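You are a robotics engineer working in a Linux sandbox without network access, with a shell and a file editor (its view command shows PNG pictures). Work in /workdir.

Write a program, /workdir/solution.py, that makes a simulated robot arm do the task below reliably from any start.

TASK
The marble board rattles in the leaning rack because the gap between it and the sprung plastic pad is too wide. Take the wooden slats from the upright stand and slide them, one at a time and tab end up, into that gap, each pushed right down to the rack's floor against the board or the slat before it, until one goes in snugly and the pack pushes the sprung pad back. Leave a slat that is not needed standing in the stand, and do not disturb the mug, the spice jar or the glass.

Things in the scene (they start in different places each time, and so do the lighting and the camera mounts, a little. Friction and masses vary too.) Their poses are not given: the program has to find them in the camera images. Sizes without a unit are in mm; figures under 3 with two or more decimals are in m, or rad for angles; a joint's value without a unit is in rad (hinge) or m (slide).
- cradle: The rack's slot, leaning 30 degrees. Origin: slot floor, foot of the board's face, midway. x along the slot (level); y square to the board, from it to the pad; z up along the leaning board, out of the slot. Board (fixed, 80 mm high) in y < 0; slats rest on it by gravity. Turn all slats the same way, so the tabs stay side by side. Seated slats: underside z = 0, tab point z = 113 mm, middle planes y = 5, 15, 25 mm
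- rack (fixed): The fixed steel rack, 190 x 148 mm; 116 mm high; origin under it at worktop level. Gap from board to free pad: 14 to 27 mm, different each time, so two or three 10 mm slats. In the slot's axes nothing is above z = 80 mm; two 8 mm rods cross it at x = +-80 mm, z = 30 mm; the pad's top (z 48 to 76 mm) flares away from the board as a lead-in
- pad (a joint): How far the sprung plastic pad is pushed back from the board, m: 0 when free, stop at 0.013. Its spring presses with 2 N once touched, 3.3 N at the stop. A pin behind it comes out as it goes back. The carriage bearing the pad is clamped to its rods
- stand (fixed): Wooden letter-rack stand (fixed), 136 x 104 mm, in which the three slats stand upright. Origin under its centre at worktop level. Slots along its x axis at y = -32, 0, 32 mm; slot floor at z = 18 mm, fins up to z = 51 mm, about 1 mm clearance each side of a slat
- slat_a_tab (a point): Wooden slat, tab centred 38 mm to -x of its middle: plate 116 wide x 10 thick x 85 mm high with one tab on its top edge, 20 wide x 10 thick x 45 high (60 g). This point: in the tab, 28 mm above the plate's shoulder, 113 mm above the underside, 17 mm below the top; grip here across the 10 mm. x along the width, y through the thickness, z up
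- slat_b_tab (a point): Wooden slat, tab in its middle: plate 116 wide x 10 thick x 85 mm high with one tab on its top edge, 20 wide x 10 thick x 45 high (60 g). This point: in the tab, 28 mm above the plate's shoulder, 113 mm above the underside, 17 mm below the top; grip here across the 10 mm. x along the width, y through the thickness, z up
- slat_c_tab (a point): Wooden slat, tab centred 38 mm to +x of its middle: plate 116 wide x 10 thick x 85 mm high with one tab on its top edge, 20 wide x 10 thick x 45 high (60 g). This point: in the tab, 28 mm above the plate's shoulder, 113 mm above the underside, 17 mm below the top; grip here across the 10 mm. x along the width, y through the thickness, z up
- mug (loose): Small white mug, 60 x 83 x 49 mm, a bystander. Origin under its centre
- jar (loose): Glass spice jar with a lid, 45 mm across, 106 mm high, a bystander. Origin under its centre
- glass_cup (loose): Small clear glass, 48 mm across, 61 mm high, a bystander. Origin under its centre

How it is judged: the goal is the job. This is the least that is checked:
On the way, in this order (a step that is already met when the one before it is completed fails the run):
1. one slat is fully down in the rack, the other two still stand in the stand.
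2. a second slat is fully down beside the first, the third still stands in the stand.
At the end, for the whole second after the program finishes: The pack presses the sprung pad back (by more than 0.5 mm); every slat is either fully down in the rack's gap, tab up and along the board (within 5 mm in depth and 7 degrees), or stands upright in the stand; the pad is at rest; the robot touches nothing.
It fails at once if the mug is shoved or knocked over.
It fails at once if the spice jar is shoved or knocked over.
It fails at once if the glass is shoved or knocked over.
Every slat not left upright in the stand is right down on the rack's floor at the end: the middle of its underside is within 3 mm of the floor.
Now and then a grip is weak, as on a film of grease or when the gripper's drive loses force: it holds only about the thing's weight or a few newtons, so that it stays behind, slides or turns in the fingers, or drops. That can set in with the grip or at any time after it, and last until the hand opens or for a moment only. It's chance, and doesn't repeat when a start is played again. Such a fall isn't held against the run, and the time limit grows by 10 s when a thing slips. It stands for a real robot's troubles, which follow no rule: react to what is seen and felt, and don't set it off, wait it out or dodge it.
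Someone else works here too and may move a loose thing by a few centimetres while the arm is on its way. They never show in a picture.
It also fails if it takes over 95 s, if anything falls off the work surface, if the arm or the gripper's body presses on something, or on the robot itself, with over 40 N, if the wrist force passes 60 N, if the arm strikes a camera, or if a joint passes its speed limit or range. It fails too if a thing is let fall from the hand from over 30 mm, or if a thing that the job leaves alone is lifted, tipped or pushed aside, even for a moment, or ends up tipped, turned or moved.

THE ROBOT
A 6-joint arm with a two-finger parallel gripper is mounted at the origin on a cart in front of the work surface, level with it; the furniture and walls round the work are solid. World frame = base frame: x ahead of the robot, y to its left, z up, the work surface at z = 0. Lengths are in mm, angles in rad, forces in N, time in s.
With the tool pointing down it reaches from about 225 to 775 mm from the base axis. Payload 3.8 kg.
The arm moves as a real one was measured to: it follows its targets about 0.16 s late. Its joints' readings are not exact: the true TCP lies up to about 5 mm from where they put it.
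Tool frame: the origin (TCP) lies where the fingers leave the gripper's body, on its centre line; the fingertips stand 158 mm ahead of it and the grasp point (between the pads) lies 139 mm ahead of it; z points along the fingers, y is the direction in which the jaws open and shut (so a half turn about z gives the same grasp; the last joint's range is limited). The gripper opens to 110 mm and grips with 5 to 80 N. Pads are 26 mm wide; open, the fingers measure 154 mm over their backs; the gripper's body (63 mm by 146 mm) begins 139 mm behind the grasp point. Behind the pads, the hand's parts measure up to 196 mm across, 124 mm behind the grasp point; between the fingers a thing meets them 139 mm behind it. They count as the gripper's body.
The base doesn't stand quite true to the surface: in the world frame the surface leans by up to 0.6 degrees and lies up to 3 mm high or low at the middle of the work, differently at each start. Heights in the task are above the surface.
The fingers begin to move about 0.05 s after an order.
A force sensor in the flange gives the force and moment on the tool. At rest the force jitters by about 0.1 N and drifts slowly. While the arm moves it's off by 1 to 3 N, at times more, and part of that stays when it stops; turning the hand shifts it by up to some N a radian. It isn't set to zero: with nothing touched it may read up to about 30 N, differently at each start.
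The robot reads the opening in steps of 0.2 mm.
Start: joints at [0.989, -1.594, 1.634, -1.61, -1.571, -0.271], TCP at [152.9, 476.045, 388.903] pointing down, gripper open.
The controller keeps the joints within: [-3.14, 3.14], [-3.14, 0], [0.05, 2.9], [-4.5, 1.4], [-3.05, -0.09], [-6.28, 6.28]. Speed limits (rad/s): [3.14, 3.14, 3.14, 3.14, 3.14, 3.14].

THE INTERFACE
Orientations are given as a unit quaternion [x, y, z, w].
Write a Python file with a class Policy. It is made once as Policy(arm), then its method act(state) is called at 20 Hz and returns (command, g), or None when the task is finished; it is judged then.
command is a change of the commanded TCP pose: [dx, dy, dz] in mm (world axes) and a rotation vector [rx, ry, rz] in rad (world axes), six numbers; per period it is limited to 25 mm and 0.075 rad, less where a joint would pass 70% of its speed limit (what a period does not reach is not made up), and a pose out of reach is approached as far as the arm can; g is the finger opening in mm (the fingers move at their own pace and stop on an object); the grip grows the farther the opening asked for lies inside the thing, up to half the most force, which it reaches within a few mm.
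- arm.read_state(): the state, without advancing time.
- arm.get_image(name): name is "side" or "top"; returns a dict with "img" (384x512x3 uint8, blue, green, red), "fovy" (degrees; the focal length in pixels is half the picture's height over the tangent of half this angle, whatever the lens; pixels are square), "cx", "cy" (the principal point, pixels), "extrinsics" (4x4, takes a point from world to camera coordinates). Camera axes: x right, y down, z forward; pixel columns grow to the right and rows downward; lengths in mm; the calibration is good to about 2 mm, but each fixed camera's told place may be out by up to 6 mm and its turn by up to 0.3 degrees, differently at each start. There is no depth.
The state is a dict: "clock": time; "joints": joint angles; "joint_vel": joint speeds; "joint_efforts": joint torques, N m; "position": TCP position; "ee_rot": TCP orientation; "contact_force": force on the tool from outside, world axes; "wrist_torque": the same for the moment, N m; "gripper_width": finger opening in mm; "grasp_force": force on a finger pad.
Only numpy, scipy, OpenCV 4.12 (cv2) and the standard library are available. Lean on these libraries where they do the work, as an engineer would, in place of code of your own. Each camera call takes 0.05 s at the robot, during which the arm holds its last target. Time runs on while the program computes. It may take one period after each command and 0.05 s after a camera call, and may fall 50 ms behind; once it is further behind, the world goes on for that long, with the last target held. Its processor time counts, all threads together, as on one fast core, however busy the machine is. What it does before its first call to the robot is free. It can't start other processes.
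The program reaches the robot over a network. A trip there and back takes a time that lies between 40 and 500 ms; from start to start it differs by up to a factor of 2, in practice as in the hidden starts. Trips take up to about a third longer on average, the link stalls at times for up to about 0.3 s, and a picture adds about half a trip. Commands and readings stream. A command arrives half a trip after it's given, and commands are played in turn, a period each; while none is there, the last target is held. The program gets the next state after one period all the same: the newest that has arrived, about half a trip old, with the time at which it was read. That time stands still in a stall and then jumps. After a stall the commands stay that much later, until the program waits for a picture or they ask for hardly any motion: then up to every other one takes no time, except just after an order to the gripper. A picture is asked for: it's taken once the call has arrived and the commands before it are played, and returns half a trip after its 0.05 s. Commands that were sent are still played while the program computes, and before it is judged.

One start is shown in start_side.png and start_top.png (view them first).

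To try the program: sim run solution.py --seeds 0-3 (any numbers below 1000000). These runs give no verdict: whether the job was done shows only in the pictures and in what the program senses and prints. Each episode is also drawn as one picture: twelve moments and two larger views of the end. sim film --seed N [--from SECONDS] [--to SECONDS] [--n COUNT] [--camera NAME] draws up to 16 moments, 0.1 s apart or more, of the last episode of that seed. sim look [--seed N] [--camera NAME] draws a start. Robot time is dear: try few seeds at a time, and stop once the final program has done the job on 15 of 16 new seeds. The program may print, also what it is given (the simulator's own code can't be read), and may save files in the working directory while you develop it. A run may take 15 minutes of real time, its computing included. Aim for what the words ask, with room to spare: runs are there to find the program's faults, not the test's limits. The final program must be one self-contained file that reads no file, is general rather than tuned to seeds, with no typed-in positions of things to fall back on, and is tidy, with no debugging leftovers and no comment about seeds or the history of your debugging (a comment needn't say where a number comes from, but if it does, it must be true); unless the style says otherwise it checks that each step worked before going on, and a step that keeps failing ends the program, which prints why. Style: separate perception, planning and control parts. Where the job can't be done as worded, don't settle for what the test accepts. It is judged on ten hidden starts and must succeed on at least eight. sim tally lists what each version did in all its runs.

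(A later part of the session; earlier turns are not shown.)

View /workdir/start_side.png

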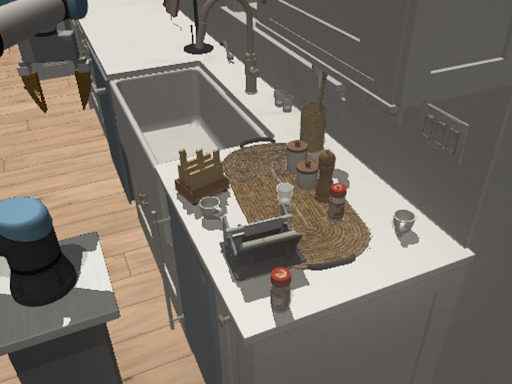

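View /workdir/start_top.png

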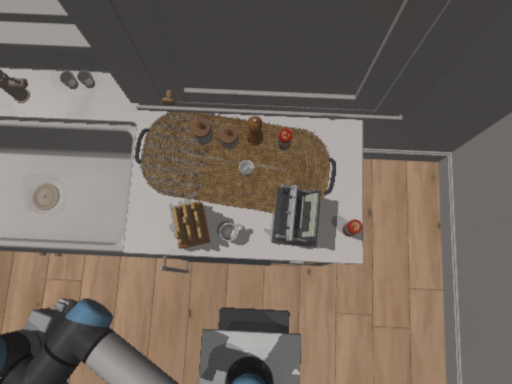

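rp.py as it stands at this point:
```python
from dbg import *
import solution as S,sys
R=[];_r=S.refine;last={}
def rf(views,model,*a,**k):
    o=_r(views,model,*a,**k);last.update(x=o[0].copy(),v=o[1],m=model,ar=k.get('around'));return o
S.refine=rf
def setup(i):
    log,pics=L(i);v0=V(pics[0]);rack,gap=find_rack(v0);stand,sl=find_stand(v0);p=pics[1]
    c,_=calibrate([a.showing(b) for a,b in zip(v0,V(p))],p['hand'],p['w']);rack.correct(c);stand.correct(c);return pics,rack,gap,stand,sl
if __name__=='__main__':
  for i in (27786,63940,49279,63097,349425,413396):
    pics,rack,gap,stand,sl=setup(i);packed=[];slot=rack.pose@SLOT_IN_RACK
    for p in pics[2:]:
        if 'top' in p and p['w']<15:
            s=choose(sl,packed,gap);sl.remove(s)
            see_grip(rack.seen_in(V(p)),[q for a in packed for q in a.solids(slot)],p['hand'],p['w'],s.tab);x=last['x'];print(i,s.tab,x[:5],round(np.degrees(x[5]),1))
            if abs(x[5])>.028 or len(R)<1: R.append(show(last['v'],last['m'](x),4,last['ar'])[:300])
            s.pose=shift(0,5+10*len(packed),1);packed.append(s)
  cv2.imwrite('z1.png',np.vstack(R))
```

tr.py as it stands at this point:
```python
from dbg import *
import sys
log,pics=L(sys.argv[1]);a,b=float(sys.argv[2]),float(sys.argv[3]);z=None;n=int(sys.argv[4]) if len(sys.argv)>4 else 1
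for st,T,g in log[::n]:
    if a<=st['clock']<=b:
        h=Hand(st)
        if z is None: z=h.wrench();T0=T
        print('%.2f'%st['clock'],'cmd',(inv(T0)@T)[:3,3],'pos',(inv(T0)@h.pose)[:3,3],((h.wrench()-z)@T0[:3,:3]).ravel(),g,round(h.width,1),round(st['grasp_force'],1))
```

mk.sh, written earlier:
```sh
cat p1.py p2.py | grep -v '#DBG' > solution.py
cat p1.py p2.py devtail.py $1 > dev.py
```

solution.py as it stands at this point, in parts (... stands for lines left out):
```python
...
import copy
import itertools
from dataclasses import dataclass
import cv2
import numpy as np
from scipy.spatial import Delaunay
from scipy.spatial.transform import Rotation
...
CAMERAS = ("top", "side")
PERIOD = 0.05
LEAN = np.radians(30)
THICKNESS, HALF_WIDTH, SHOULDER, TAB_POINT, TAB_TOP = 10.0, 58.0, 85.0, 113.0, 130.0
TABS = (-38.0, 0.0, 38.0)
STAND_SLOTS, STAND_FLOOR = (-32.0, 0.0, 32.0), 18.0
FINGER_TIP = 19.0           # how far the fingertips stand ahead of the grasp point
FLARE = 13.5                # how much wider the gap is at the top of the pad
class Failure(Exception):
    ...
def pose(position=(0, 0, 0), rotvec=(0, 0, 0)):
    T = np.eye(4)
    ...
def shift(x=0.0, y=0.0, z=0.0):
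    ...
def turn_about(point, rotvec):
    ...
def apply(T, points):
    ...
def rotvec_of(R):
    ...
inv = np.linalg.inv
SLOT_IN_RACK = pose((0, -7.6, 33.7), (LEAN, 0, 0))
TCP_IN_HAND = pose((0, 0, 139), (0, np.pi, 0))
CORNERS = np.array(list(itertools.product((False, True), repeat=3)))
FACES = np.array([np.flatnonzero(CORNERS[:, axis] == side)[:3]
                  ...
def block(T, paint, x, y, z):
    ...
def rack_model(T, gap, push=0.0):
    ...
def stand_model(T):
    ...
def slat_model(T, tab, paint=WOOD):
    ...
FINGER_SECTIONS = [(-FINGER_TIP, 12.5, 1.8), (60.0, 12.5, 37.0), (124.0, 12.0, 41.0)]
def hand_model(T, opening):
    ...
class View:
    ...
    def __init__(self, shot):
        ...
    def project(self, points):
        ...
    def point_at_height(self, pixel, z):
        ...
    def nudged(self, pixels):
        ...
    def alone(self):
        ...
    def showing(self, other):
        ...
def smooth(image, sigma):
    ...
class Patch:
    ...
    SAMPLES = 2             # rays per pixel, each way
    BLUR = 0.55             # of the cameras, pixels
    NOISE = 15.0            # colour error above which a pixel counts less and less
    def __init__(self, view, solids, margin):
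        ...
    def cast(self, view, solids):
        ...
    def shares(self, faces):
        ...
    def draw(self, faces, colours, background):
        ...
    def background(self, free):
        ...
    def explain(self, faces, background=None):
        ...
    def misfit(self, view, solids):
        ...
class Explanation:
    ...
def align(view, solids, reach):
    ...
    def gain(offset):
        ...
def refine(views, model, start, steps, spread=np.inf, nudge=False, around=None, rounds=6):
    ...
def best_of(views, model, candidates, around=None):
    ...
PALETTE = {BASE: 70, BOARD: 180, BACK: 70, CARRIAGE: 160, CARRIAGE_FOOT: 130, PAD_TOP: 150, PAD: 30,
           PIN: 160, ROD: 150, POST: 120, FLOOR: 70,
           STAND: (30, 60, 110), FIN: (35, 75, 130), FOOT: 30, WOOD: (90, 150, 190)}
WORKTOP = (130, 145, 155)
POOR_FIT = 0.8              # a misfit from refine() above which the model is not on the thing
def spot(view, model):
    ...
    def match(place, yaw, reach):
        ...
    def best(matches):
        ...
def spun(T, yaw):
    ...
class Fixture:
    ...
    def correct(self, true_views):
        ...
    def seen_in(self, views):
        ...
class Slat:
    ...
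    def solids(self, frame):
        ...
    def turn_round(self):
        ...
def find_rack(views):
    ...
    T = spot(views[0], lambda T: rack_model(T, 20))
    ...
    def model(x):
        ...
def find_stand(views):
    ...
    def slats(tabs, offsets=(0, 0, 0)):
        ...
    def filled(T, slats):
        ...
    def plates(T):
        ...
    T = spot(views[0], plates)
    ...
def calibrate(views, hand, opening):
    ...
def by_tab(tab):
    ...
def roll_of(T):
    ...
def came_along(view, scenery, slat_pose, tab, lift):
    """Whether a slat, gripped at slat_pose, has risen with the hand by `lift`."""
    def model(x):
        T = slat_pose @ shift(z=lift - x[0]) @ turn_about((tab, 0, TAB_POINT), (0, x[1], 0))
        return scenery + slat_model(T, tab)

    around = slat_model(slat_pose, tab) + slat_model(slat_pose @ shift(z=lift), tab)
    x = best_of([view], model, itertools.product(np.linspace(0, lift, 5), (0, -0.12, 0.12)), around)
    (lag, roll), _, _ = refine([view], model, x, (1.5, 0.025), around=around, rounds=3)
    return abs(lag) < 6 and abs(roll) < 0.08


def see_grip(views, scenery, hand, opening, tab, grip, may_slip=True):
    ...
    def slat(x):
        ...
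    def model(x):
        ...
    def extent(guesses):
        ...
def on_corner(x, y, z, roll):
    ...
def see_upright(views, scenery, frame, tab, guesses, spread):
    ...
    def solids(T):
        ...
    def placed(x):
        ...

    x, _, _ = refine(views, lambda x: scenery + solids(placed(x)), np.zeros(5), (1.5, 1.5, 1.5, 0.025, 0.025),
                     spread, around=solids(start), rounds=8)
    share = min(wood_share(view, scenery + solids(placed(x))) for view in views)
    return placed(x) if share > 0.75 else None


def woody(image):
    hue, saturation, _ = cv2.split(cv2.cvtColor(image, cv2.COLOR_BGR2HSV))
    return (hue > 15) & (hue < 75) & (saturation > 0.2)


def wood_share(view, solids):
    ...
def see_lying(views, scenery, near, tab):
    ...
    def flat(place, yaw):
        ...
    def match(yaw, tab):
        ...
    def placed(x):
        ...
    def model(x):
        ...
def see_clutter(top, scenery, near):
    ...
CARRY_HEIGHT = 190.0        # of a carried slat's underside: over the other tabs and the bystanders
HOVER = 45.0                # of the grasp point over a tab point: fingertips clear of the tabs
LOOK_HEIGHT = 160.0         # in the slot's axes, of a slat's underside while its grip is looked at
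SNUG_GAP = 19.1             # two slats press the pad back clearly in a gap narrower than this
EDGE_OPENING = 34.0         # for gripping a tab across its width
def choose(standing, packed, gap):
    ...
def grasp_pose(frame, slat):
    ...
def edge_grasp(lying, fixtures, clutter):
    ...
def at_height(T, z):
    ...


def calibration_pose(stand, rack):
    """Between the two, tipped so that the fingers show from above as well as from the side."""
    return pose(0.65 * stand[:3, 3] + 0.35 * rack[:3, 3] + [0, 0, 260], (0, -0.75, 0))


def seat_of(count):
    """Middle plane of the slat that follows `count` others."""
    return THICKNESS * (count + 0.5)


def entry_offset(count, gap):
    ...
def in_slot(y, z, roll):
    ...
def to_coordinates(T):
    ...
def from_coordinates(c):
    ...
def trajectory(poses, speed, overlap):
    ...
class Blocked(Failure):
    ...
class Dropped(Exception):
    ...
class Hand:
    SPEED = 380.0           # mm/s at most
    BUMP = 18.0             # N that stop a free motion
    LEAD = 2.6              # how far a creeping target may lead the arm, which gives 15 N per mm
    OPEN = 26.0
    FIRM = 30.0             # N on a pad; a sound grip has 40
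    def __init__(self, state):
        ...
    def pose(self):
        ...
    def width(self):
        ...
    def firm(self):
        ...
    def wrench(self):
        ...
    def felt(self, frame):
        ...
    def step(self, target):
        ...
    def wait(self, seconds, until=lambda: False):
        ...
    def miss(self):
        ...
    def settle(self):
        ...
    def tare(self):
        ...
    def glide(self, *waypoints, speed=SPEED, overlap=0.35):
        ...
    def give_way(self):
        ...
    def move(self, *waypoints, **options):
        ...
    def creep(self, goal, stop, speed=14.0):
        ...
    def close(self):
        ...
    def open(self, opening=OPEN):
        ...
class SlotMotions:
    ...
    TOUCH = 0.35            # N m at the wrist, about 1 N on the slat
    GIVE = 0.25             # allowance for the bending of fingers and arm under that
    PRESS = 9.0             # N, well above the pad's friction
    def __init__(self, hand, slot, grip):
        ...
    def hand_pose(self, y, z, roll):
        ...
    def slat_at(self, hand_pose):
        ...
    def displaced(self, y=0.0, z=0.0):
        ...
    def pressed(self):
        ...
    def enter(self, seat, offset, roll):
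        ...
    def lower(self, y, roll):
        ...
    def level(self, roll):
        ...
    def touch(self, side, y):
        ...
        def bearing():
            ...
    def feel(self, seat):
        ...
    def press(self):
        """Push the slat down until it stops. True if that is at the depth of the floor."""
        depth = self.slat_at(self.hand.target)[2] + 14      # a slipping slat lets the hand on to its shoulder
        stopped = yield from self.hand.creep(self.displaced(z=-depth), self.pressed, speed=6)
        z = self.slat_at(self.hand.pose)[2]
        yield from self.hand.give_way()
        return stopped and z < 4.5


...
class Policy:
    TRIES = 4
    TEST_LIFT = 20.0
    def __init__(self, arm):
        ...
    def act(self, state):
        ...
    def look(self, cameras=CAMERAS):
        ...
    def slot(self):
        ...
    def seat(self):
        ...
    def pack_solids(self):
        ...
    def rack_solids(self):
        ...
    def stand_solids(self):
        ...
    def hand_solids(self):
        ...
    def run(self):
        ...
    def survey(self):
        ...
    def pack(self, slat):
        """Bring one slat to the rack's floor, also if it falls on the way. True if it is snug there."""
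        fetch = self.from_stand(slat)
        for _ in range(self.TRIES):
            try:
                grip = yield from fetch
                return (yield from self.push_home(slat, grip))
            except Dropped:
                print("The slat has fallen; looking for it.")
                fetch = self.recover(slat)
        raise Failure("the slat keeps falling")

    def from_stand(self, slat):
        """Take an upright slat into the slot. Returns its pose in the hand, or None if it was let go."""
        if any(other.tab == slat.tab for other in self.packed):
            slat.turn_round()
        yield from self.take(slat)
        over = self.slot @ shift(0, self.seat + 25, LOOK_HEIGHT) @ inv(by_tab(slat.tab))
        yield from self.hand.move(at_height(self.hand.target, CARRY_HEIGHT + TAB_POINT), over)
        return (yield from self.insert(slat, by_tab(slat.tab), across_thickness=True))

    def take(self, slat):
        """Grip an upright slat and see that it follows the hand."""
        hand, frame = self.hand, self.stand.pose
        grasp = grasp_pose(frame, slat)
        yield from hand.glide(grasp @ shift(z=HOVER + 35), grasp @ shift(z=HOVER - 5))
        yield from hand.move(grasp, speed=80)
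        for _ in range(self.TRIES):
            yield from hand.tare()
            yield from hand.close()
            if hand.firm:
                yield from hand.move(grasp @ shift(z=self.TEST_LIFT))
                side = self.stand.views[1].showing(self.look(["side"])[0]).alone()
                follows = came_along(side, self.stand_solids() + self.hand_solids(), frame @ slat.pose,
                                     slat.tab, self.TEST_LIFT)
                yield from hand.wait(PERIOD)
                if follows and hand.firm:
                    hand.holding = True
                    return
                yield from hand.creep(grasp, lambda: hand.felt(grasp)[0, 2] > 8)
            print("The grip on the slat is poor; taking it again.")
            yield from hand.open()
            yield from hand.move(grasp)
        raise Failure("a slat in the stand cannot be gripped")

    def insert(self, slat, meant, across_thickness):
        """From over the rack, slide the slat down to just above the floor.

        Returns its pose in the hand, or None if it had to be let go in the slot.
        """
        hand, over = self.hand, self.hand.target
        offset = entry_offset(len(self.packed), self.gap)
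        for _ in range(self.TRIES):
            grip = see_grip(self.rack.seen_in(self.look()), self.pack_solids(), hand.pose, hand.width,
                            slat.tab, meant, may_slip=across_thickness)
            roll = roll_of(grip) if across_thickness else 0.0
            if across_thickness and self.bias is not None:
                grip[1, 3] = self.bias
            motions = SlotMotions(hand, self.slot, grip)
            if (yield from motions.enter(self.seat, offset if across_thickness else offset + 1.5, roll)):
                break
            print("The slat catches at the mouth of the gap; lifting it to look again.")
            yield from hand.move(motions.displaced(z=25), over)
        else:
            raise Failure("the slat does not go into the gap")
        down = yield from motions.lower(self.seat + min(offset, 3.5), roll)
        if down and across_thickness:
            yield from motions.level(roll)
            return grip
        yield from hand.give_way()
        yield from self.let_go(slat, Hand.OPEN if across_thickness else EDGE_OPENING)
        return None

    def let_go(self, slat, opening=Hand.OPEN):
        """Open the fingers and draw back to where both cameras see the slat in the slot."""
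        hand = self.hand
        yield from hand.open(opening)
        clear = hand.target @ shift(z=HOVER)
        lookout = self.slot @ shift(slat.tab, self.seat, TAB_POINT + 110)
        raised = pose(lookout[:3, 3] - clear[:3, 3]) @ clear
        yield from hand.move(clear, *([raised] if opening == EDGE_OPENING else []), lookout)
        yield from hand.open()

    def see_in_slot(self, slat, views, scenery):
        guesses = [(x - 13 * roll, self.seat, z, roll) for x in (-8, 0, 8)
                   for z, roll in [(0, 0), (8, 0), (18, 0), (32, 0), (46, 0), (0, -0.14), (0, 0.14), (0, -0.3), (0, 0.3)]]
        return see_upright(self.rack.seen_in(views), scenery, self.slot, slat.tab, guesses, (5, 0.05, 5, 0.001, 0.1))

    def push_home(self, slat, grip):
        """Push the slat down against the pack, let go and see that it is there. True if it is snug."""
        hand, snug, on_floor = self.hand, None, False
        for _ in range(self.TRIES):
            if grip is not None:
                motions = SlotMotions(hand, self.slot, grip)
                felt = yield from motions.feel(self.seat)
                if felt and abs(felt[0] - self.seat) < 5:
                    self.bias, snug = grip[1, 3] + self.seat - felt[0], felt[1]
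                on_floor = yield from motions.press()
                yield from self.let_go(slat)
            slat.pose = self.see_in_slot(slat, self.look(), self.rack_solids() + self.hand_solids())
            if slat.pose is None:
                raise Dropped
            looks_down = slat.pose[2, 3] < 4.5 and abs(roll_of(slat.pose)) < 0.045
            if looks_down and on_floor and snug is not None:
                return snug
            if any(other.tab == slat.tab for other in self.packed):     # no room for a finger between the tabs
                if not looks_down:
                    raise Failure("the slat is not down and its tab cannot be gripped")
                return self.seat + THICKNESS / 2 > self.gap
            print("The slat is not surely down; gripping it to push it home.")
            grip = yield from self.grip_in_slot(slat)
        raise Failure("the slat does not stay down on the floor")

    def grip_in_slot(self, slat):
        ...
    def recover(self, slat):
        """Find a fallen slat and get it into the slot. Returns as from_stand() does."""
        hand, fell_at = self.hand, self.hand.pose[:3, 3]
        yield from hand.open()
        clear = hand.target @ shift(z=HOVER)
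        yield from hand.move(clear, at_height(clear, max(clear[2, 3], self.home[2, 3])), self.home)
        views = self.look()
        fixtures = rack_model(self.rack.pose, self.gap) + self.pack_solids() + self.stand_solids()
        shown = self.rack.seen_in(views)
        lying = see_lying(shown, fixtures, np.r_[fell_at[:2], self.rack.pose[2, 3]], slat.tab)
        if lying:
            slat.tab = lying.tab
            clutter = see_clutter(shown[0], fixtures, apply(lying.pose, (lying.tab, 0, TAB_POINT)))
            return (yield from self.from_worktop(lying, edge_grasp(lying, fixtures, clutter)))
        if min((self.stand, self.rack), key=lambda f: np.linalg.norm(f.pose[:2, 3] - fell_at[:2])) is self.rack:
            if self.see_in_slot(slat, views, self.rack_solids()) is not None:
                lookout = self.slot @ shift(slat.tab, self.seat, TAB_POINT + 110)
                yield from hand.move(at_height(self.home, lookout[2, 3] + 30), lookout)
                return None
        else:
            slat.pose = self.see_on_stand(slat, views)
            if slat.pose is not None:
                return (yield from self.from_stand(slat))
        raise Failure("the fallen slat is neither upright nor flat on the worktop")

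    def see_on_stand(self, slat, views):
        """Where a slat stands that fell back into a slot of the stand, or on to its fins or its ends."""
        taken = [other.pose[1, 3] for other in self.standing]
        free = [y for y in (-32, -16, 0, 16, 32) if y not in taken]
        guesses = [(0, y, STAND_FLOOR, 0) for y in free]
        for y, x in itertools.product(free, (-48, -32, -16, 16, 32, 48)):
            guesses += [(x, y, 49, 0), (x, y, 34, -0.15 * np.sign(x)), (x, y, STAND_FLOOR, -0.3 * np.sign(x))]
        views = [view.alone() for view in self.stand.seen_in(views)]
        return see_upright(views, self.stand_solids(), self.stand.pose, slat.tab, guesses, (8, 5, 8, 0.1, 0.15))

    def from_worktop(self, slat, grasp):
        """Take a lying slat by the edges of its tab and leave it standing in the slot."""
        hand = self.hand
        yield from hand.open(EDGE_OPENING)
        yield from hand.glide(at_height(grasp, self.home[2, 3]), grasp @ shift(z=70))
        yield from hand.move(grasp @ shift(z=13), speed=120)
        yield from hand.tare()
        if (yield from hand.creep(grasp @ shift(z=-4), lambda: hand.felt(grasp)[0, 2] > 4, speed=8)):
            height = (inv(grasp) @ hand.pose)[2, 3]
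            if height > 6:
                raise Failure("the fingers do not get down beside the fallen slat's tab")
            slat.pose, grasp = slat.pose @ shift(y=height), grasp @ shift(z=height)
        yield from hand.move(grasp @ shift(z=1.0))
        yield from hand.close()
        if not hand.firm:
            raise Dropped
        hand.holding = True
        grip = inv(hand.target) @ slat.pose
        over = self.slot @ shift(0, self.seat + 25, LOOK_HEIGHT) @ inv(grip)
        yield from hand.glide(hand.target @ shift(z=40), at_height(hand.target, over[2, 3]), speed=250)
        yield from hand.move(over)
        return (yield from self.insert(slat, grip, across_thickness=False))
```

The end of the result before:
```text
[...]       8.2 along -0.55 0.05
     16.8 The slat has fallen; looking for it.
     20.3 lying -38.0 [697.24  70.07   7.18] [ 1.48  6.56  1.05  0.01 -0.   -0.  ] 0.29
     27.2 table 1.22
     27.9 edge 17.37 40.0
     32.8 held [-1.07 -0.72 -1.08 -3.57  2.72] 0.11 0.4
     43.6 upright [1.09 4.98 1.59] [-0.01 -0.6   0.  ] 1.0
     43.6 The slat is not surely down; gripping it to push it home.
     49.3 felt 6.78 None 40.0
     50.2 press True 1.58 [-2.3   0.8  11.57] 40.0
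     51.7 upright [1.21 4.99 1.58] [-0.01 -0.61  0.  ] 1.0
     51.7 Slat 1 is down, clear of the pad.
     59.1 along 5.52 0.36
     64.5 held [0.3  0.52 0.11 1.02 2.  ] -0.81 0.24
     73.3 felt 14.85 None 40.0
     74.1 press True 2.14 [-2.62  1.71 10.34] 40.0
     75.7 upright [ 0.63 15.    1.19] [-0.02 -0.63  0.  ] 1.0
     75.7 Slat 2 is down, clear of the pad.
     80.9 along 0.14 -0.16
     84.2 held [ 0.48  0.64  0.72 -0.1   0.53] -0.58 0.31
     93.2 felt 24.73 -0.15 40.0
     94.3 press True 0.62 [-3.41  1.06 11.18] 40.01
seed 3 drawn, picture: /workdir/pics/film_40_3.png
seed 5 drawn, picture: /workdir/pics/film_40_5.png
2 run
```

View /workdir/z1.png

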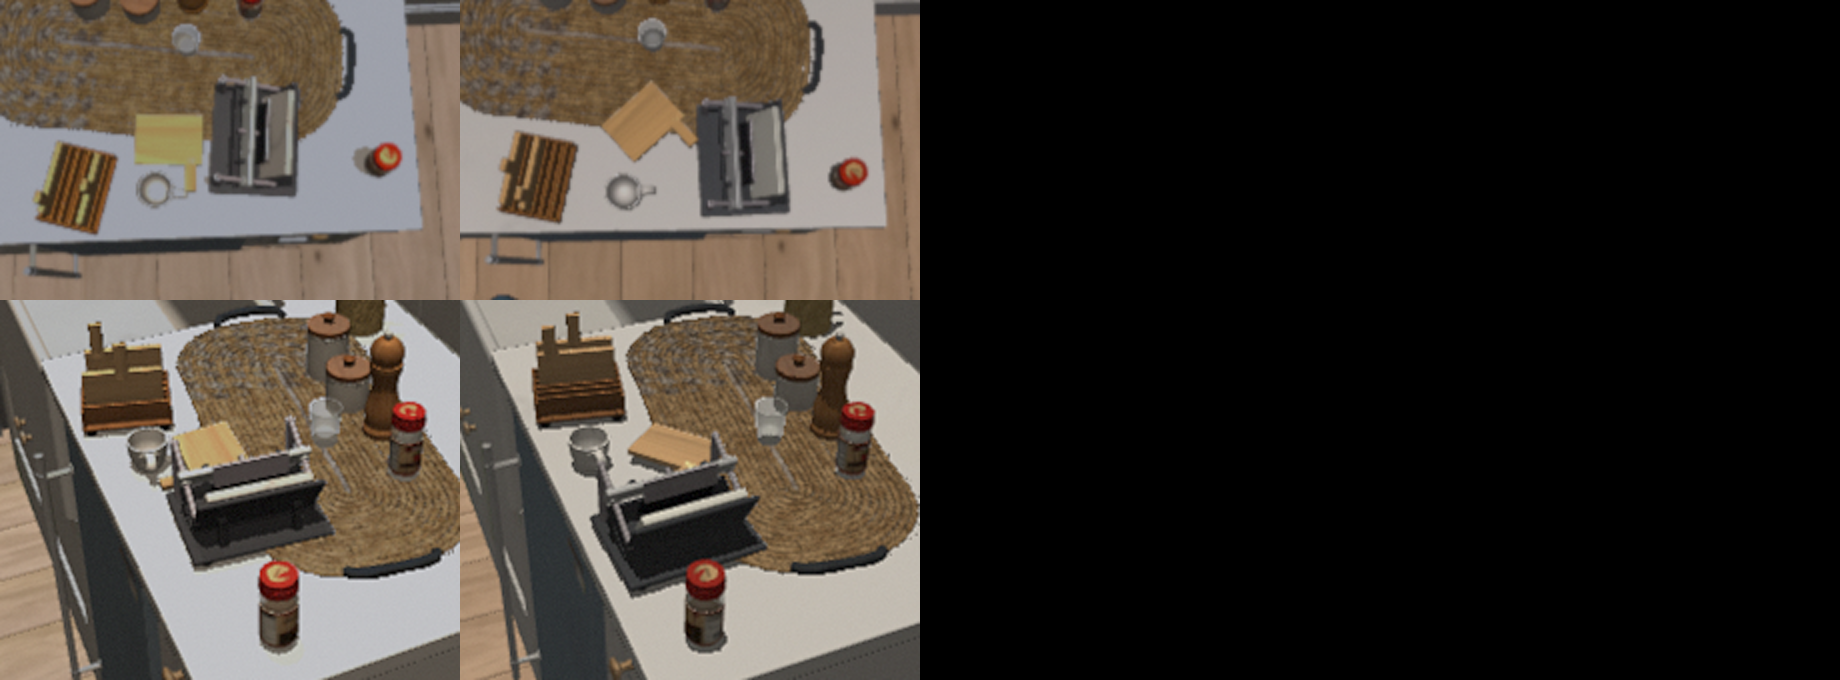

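```bash
cd /workdir; python3 - <<'E'
s=open('p2.py').read()
s=s.replace('''        for _ in range(self.TRIES):
            yield from hand.tare()
            yield from hand.close()
            if hand.firm:''','''        for _ in range(self.TRIES + 1):
            yield from hand.tare()
            yield from hand.close()
            if hand.firm:''')
s=s.replace("return abs(lag) < 6 and abs(roll) < 0.08","return lag < 8 and abs(roll) < 0.1")
s=s.replace('''                yield from hand.wait(PERIOD)
''','''                yield from hand.wait(PERIOD)        # for a reading taken after the picture
''')
open('p2.py','w').write(s)
E
cat > inj3.py <<'E'
def inject(s,g):
    h=s.hand;t=h.state['clock']
    if s.id==27786:
        if h.holding and not hasattr(s,'t0'): s.t0=t
        if hasattr(s,'t0') and h.holding and 0<t-s.t0-.35<.6: return 10.3
    if s.id==63940:
        if h.holding and len(s.packed)==1 and not hasattr(s,'t0') and (inv(s.slot)@h.pose)[2,3]<113+78 and abs((inv(s.slot)@h.pose)[1,3])<30: s.t0=t
        if hasattr(s,'t0') and t-s.t0<.6: return 16
    if s.id==413396:
        if h.holding and not s.packed and not hasattr(s,'t0') and h.pose[2,3]>250: s.t0=t
        if hasattr(s,'t0') and g>0: s.over=1
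        if hasattr(s,'t0') and not hasattr(s,'over'): return 9.9
    return g
E
sh mk.sh inj3.py; sim run dev.py --seeds 0,1,9 | grep -v -e printed
```

```text
seed 0: ran (56.43 s, 1.88 s of it while the program computed)
  peaks (forces smoothed over 0.04 s; joint_speed as a share of its limit): {'wrist_N': 24.62, 'joint_speed': 0.43}
      0.0 id 27786
      4.2 gap 17.99 cal 0.14 rack [ 532.95 -118.05    1.1 ] stand [509.44 252.17   0.41]
      8.3 along -0.25 1.18
      9.8 The slat has fallen; looking for it.
     13.5 upright [  3.82 -31.62  20.15] [1.71 0.09 0.  ] 1.0
     18.9 along 1.12 1.16
     22.1 held [-0.13 -0.69  0.56  0.11 -2.21] 0.8 0.2
     31.5 felt 6.86 None 40.0
     32.7 press True 0.77 [-2.66  1.6  11.36] 40.0
     34.6 upright [-0.25  4.98  0.84] [0.03 0.32 0.  ] 1.0
     34.6 Slat 1 is down, clear of the pad.
     40.0 along 0.12 0.87
     43.3 held [ 0.1  -0.67  0.04 -1.08 -0.83] 0.71 0.17
     51.7 felt 14.7 -0.1 40.0
     53.0 press True -0.69 [-2.7   0.25 10.22] 40.0
     54.6 upright [-0.17 15.    0.15] [-0.02  0.02  0.  ] 0.99
     54.6 Slat 2 is down, against the pad.
     54.6 Done: 2 slats press the pad back in a gap of 18.0 mm.
seed 1: ran (47.67 s, 1.96 s of it while the program computed)
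  peaks (forces smoothed over 0.04 s; joint_speed as a share of its limit): {'wrist_N': 18.45, 'joint_speed': 0.42}
      0.0 id 63940
      4.0 gap 16.35 cal 0.25 rack [524.9  -71.68  -3.05] stand [483.   224.33  -4.47]
      8.1 along -1.35 1.32
     11.1 held [ 0.59  0.19  0.54  0.98 -2.1 ] 5.81 0.29
     20.1 felt 7.47 None 40.0
     20.9 press True 2.22 [ 0.14 -0.23  9.38] 40.01
     22.6 upright [-3.76  4.99  1.66] [-0.04  1.2   0.  ] 1.0
     22.6 Slat 1 is down, clear of the pad.
     28.0 along 0.48 0.42
     31.2 held [ 0.34 -0.11 -0.15  1.36  0.27] 2.07 0.36
     38.2 upright [-3.72 14.99  0.92] [-0.01  0.95  0.  ] 1.0
     38.2 The slat is not surely down; gripping it to push it home.
     43.1 felt 14.34 -0.2 40.01
     44.1 press True 0.72 [-2.1   0.07 10.41] 40.01
     45.8 upright [-3.57 14.99  0.89] [-0.01  0.92  0.  ] 1.0
     45.8 Slat 2 is down, against the pad.
     45.8 Done: 2 slats press the pad back in a gap of 16.3 mm.
seed 9: ran (56.23 s, 2.09 s of it while the program computed)
  peaks (forces smoothed over 0.04 s; joint_speed as a share of its limit): {'wrist_N': 18.03, 'joint_speed': 0.41}
      0.0 id 413396
      4.6 gap 17.61 cal 0.22 rack [ 545.92 -115.87   -1.14] stand [504.67 252.21  -4.16]
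      8.8 along -0.57 2.02
     12.1 held [-0.09 -0.28  0.34  1.74 -0.87] 8.07 0.2
     21.3 felt 6.44 None 1.21
     24.6 press False -12.97 [-0.09  0.46  3.22] 1.33
     26.4 upright [-2.85  4.99  0.93] [-0.07  0.62  0.  ] 0.99
     26.4 The slat is not surely down; gripping it to push it home.
     31.1 felt 5.27 None 40.0
     32.2 press True 0.8 [-1.64  1.49  9.34] 40.0
     33.9 upright [-2.97  4.99  0.89] [-0.08  0.76  0.  ] 1.0
     33.9 Slat 1 is down, clear of the pad.
     39.5 along -0.25 1.39
     43.0 held [-0.18 -0.16 -0.6   0.86 -0.39] -0.07 0.22
     51.5 felt 14.59 -0.12 40.0
     52.6 press True 0.13 [-2.7   0.41  9.4 ] 40.0
     54.3 upright [-1.46 14.99  0.26] [-0.06  0.26  0.  ] 1.0
     54.3 Slat 2 is down, against the pad.
     54.3 Done: 2 slats press the pad back in a gap of 17.6 mm.
seed 0 drawn, picture: /workdir/pics/film_43_0.png
seed 1 drawn, picture: /workdir/pics/film_43_1.png
seed 9 drawn, picture: /workdir/pics/film_43_9.png
3 run
```

```bash
cd /workdir; python3 -c "
from rp import *
import full as F
F.refine=rf
pics,rack,gap,stand,sl=setup(63940);log=L(63940)[0]
print([(round(s['clock'],1),round(s['grasp_force'])) for s,_,_ in log if 7.5<s['clock']<21 and abs(s['grasp_force']-40)>1.5])
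p=pics[3];see_grip(rack.seen_in(V(p)),[],p['hand'],p['w'],-38,by_tab(-38));x=last['x'];m=last['m'];v=last['v'];ar=last['ar']
cv2.imwrite('z1.png',np.vstack([show(v,m(x),3,ar)[:220],show(v,m(np.zeros(6)),3,ar)[:220]]))"; python3 tr.py 63940 18 21 2
```

View /workdir/z1.png

```text
[(8.7, 7), (8.8, 31)]
held [ 0.59  0.19  0.54  0.98 -2.1 ] 5.810381541398552 0.2940121293067932
18.03 cmd [0. 0. 0.] pos [-0.03 -0.02  1.51] [0. 0. 0. 0. 0. 0.] 0.0 7.7 40.0
18.12 cmd [-0.92  0.   -0.71] pos [-0.02 -0.02  0.85] [ 0.19 -0.41  0.44 -0.    0.01  0.01] 0.0 7.7 40.0
18.23 cmd [-3.42  0.   -2.63] pos [-0.02 -0.02  0.28] [-0.11 -0.57  0.69  0.01  0.02  0.  ] 0.0 7.7 40.0
18.33 cmd [-6.71  0.   -5.17] pos [-0.15 -0.05 -0.04] [ 0.63 -0.83  0.58  0.   -0.02  0.01] 0.0 7.7 40.0
18.41 cmd [-9.8  -0.   -7.55] pos [-0.74 -0.05 -0.63] [ 0.93 -0.87  0.88 -0.   -0.05  0.  ] 0.0 7.7 40.0
18.52 cmd [-11.74   0.    -9.04] pos [-3.05 -0.05 -2.44] [ 0.17  0.34  0.59 -0.    0.03 -0.03] 0.0 7.7 40.0
18.62 cmd [-12.08  -0.    -9.3 ] pos [-6.   -0.06 -4.66] [-0.09 -1.1  -0.15 -0.01  0.12 -0.07] 0.0 7.7 40.0
18.73 cmd [-12.08  -1.    -9.3 ] pos [-9.16 -0.03 -7.01] [-0.43 -1.59  0.15 -0.01  0.23 -0.1 ] 0.0 7.7 40.0
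18.83 cmd [-12.08  -2.    -9.3 ] pos [-11.12  -0.01  -8.47] [-0.73 -0.09 -0.27 -0.01  0.31 -0.12] 0.0 7.7 40.0
18.93 cmd [-12.08  -2.81  -9.3 ] pos [-11.78  -0.21  -8.94] [ 0.09 -0.49  0.29  0.01  0.28 -0.13] 0.0 7.7 40.0
19.03 cmd [-12.08  -3.55  -9.3 ] pos [-12.03  -0.95  -9.21] [-0.39 -0.42  0.57  0.23  0.25 -0.13] 0.0 7.7 40.0
19.13 cmd [-12.08  -2.55  -9.3 ] pos [-12.07  -1.73  -9.33] [ 0.06  0.32  0.38  0.57  0.24 -0.12] 0.0 7.7 40.0
19.22 cmd [-12.08  -1.55  -9.3 ] pos [-12.06  -2.1   -9.43] [-0.32  4.23  1.07  1.86  0.34  0.01] 0.0 7.7 40.0
19.32 cmd [-12.08  -0.55  -9.3 ] pos [-12.05  -2.33  -9.52] [-0.32  5.4   0.93  2.26  0.37  0.05] 0.0 7.7 40.0
19.43 cmd [-12.08   0.45  -9.3 ] pos [-12.05  -2.02  -9.52] [ 0.21  2.41 -0.43  1.15  0.23 -0.07] 0.0 7.7 40.0
19.53 cmd [-12.08   1.07  -9.3 ] pos [-12.09  -1.53  -9.39] [ 0.32 -0.99  0.    0.16  0.24 -0.12] 0.0 7.7 40.0
19.62 cmd [-12.08   1.81  -9.3 ] pos [-12.1   -0.79  -9.34] [-0.37 -1.09 -0.02 -0.02  0.26 -0.13] 0.0 7.7 40.0
19.73 cmd [-12.08   1.97  -9.3 ] pos [-12.1    0.19  -9.34] [-0.7  -0.88 -0.17 -0.01  0.26 -0.13] 0.0 7.7 40.0
19.81 cmd [-12.08   1.97  -9.3 ] pos [-12.1    0.73  -9.33] [-0.44 -1.51  0.12 -0.02  0.26 -0.13] 0.0 7.7 40.0
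19.93 cmd [-12.08  -0.28  -9.3 ] pos [-12.1    1.51  -9.33] [-0.34 -1.44 -0.87 -0.01  0.24 -0.13] 0.0 7.7 40.0
20.03 cmd [-12.08  -1.03  -9.3 ] pos [-12.1    1.83  -9.33] [-0.45 -1.08 -0.17 -0.01  0.26 -0.13] 0.0 7.7 40.0
20.13 cmd [-12.08  -1.03  -9.9 ] pos [-12.12   1.47  -9.29] [-0.51 -0.52 -0.28  0.04  0.25 -0.12] 0.0 7.7 40.0
20.23 cmd [-12.08  -1.03 -10.5 ] pos [-12.11   0.21  -9.31] [-0.18 -0.31 -0.18 -0.03  0.26 -0.13] 0.0 7.7 40.0
20.32 cmd [-12.08  -1.03 -11.1 ] pos [-12.1   -0.66  -9.45] [-0.28 -0.8  -0.64 -0.03  0.24 -0.13] 0.0 7.7 40.0
20.43 cmd [-12.08  -1.03 -11.7 ] pos [-12.1   -0.95  -9.91] [-0.02 -0.8  -1.24 -0.02  0.24 -0.13] 0.0 7.7 40.0
20.52 cmd [-12.08  -1.03 -12.3 ] pos [-12.09  -0.99 -10.42] [ 0.22 -0.64 -0.41 -0.01  0.26 -0.13] 0.0 7.7 40.0
20.62 cmd [-12.08  -1.03 -12.9 ] pos [-12.1   -1.03 -10.98] [-0.2  -1.44 -0.15  0.01  0.26 -0.13] 0.0 7.7 40.0
20.72 cmd [-12.08  -1.03 -13.5 ] pos [-12.11  -1.04 -11.54] [-0.23 -0.95  0.43  0.02  0.27 -0.13] 0.0 7.7 40.0
20.82 cmd [-12.08  -1.03 -14.1 ] pos [-11.94  -1.07 -11.96] [ 0.12  0.07  5.65  0.31 -0.02 -0.12] 0.0 7.7 40.0
20.92 cmd [-11.75  -1.18 -12.14] pos [-11.75  -1.18 -12.14] [-0.01 -0.1   9.62  0.41 -0.23 -0.11] 0.0 7.7 40.0
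```

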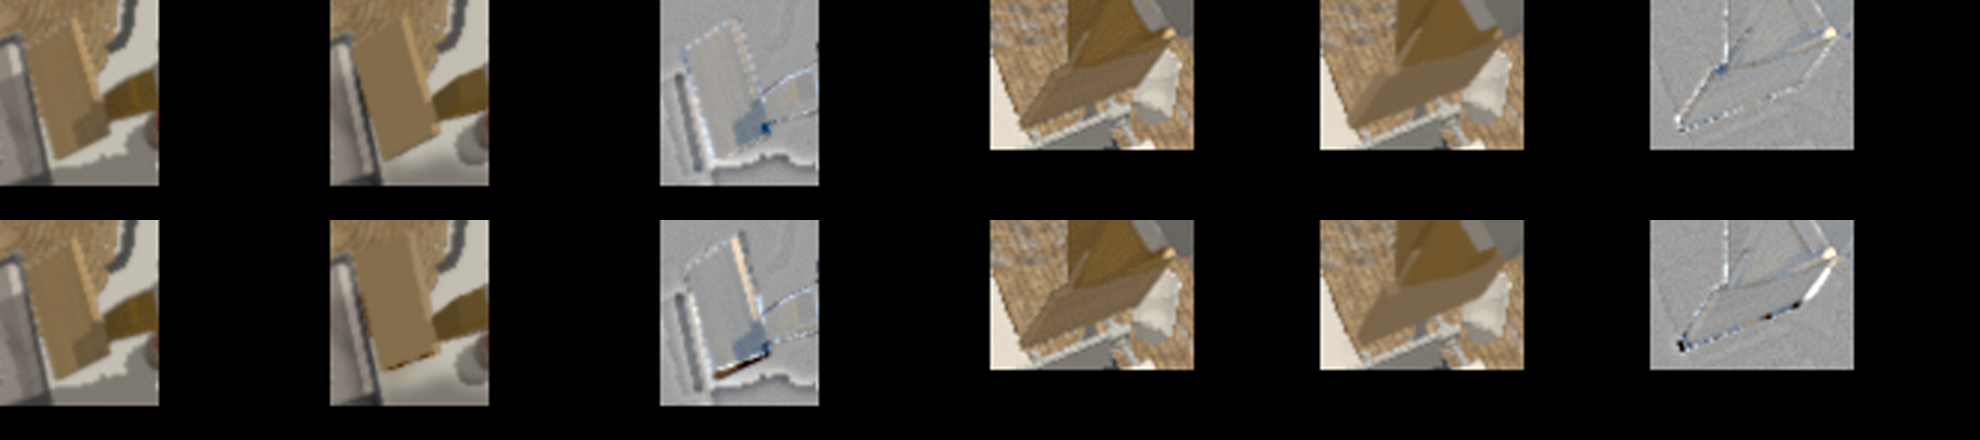

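```bash
cd /workdir; python3 - <<'E'
s=open('p2.py').read()
s=s.replace("[2] + 14      # a slipping","[2] + 17      # a slipping")
a=s.index("    def see_in_slot(self");b=s.index("    def push_home");s=s[:a]+s[b:]
a=s.index("    def see_on_stand(self");b=s.index("    def from_worktop");s=s[:a]+s[b:]
s=s.replace('''def woody(image):''','''def see_in_slot(views, scenery, rack, tab, y):
    """Pose, in the slot's frame, of a slat in the plane y of the slot; None if it is not there."""
    ways = [(z, 0) for z in (0, 8, 18, 32, 46)] + [(0, roll) for roll in (-0.3, -0.14, 0.14, 0.3)]
    guesses = [(x - 13 * roll, y, z, roll) for x in (-8, 0, 8) for z, roll in ways]
    return see_upright(rack.seen_in(views), scenery, rack.pose @ SLOT_IN_RACK, tab, guesses,
                       (5, 0.05, 5, 0.001, 0.1))


def see_on_stand(views, scenery, stand, tab, others):
    """Pose of a slat that fell back into the stand, or on to its fins or its ends; else None."""
    free = [y for y in (-32, -16, 0, 16, 32) if all(other.pose[1, 3] != y for other in others)]
    guesses = [(0, y, STAND_FLOOR, 0) for y in free]
    for y, x in itertools.product(free, (-48, -32, -16, 16, 32, 48)):
        guesses += [(x, y, 49, 0), (x, y, 34, -0.15 * np.sign(x)), (x, y, STAND_FLOOR, -0.3 * np.sign(x))]
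    views = [view.alone() for view in stand.seen_in(views)]
    return see_upright(views, scenery, stand.pose, tab, guesses, (8, 5, 8, 0.1, 0.15))


def woody(image):''')
s=s.replace('''            slat.pose = self.see_in_slot(slat, self.look(), self.rack_solids() + self.hand_solids())
''','''            scenery = self.rack_solids() + self.hand_solids()
            slat.pose = see_in_slot(self.look(), scenery, self.rack, slat.tab, self.seat)
''')
s=s.replace('''        if min((self.stand, self.rack), key=lambda f: np.linalg.norm(f.pose[:2, 3] - fell_at[:2])) is self.rack:
            if self.see_in_slot(slat, views, self.rack_solids()) is not None:
                lookout = self.slot @ shift(slat.tab, self.seat, TAB_POINT + 110)
                yield from hand.move(at_height(self.home, lookout[2, 3] + 30), lookout)
                return None
        else:
            slat.pose = self.see_on_stand(slat, views)
            if slat.pose is not None:
                return (yield from self.from_stand(slat))
''','''        if see_in_slot(views, self.rack_solids(), self.rack, slat.tab, self.seat) is not None and by_rack:
            yield from hand.move(lookout(self.slot, slat.tab, self.seat))
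            return None
        if not by_rack:
            slat.pose = see_on_stand(views, self.stand_solids(), self.stand, slat.tab, self.standing)
            if slat.pose is not None:
                return (yield from self.from_stand(slat))
''').replace("if see_in_slot(views, self.rack_solids(), self.rack, slat.tab, self.seat) is not None and by_rack:","""to_rack, to_stand = (np.linalg.norm(f.pose[:2, 3] - fell_at[:2]) for f in (self.rack, self.stand))
        if to_rack < to_stand:""").replace('''            yield from hand.move(lookout(self.slot, slat.tab, self.seat))
            return None
        if not by_rack:''','''            if see_in_slot(views, self.rack_solids(), self.rack, slat.tab, self.seat) is not None:
                goal = lookout(self.slot, slat.tab, self.seat)
                yield from hand.move(at_height(goal, self.home[2, 3] + 30), goal)
                return None
        else:''')
a=s.index("    def let_go(self");b=s.index("    def push_home")
s=s[:a]+'''    def let_go(self, slat, across_thickness=True):
        """Open the fingers and draw back to where both cameras see the slat in the slot."""
        hand, goal = self.hand, lookout(self.slot, slat.tab, self.seat)
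        yield from hand.open(Hand.OPEN if across_thickness else EDGE_OPENING)
        route = [hand.target @ shift(z=HOVER)]
        if not across_thickness:            # rise clear of the tabs before turning the hand
            route.append(pose(goal[:3, 3] - route[0][:3, 3]) @ route[0])
        yield from hand.move(*route, goal)
        yield from hand.open()

'''+s[b:]
s=s.replace("self.let_go(slat, Hand.OPEN if across_thickness else EDGE_OPENING)","self.let_go(slat, across_thickness)")
s=s.replace('''def seat_of(count):''','''def lookout(slot, tab, y):
    """Over a slat in the slot, far enough back not to hide it."""
    return slot @ shift(tab, y, TAB_POINT + 110)


def seat_of(count):''')
s=s.replace("if any(other.tab == slat.tab for other in self.packed):\n            slat.turn_round()","if any(other.tab == slat.tab for other in self.packed):     # one went in the other way round\n            slat.turn_round()")
s=s.replace("for _ in range(self.TRIES + 1):","for _ in range(self.TRIES):").replace("TRIES = 4","TRIES = 5")
open('p2.py','w').write(s)
E
sh mk.sh; python3 -m pyflakes solution.py 2>&1 | head; awk 'length>120' solution.py; wc -l solution.py; grep -n print solution.py; sed -n '/^    def recover/,/^    def from_worktop/p' solution.py; sim run solution.py --seeds 100-103
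```

```text
1190 solution.py
962:            print("Stopped:", failure)
997:            print(f"Slat {len(self.packed)} is down, {'against' if snug else 'clear of'} the pad.")
999:                print(f"Done: {len(self.packed)} slats press the pad back in a gap of {self.gap:.1f} mm.")
1027:                print("The slat has fallen; looking for it.")
1059:            print("The grip on the slat is poor; taking it again.")
1080:            print("The slat catches at the mouth of the gap; lifting it to look again.")
1124:            print("The slat is not surely down; gripping it to push it home.")
    def recover(self, slat):
        """Find a fallen slat and get it into the slot. Returns as from_stand() does."""
        hand, fell_at = self.hand, self.hand.pose[:3, 3]
        yield from hand.open()
        clear = hand.target @ shift(z=HOVER)
        yield from hand.move(clear, at_height(clear, max(clear[2, 3], self.home[2, 3])), self.home)
        views = self.look()
        fixtures = rack_model(self.rack.pose, self.gap) + self.pack_solids() + self.stand_solids()
        shown = self.rack.seen_in(views)
        lying = see_lying(shown, fixtures, np.r_[fell_at[:2], self.rack.pose[2, 3]], slat.tab)
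        if lying:
            slat.tab = lying.tab
            clutter = see_clutter(shown[0], fixtures, apply(lying.pose, (lying.tab, 0, TAB_POINT)))
            return (yield from self.from_worktop(lying, edge_grasp(lying, fixtures, clutter)))
        to_rack, to_stand = (np.linalg.norm(f.pose[:2, 3] - fell_at[:2]) for f in (self.rack, self.stand))
        if to_rack < to_stand:
            if see_in_slot(views, self.rack_solids(), self.rack, slat.tab, self.seat) is not None:
                goal = lookout(self.slot, slat.tab, self.seat)
                yield from hand.move(at_height(goal, self.home[2, 3] + 30), goal)
                return None
        else:
            slat.pose = see_on_stand(views, self.stand_solids(), self.stand, slat.tab, self.standing)
            if slat.pose is not None:
                return (yield from self.from_stand(slat))
        raise Failure("the fallen slat is neither upright nor flat on the worktop")

    def from_worktop(self, slat, grasp):
seed 100: ran (63.99 s, 1.67 s of it while the program computed)
  peaks (forces smoothed over 0.04 s; joint_speed as a share of its limit): {'wrist_N': 21.76, 'joint_speed': 0.41}
  printed:
    Slat 1 is down, clear of the pad.
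    Slat 2 is down, clear of the pad.
    Slat 3 is down, against the pad.
    Done: 3 slats press the pad back in a gap of 23.6 mm.
seed 101: ran (60.65 s, 1.62 s of it while the program computed)
  peaks (forces smoothed over 0.04 s; joint_speed as a share of its limit): {'wrist_N': 16.65, 'joint_speed': 0.42}
  printed:
    Slat 1 is down, clear of the pad.
    Slat 2 is down, clear of the pad.
    Slat 3 is down, against the pad.
    Done: 3 slats press the pad back in a gap of 22.2 mm.
seed 102: ran (61.19 s, 1.62 s of it while the program computed)
  peaks (forces smoothed over 0.04 s; joint_speed as a share of its limit): {'wrist_N': 23.86, 'joint_speed': 0.42}
  printed:
    Slat 1 is down, clear of the pad.
    Slat 2 is down, clear of the pad.
    Slat 3 is down, against the pad.
    Done: 3 slats press the pad back in a gap of 22.2 mm.
seed 103: ran (60.71 s, 1.77 s of it while the program computed)
  peaks (forces smoothed over 0.04 s; joint_speed as a share of its limit): {'wrist_N': 17.52, 'joint_speed': 0.41}
  printed:
    Slat 1 is down, clear of the pad.
    Slat 2 is down, clear of the pad.
    Slat 3 is down, against the pad.
    Done: 3 slats press the pad back in a gap of 26.2 mm.
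seed 100 drawn, picture: /workdir/pics/film_47_100.png
seed 101 drawn, picture: /workdir/pics/film_47_101.png
seed 102 drawn, picture: /workdir/pics/film_47_102.png
seed 103 drawn, picture: /workdir/pics/film_47_103.png
4 run
```

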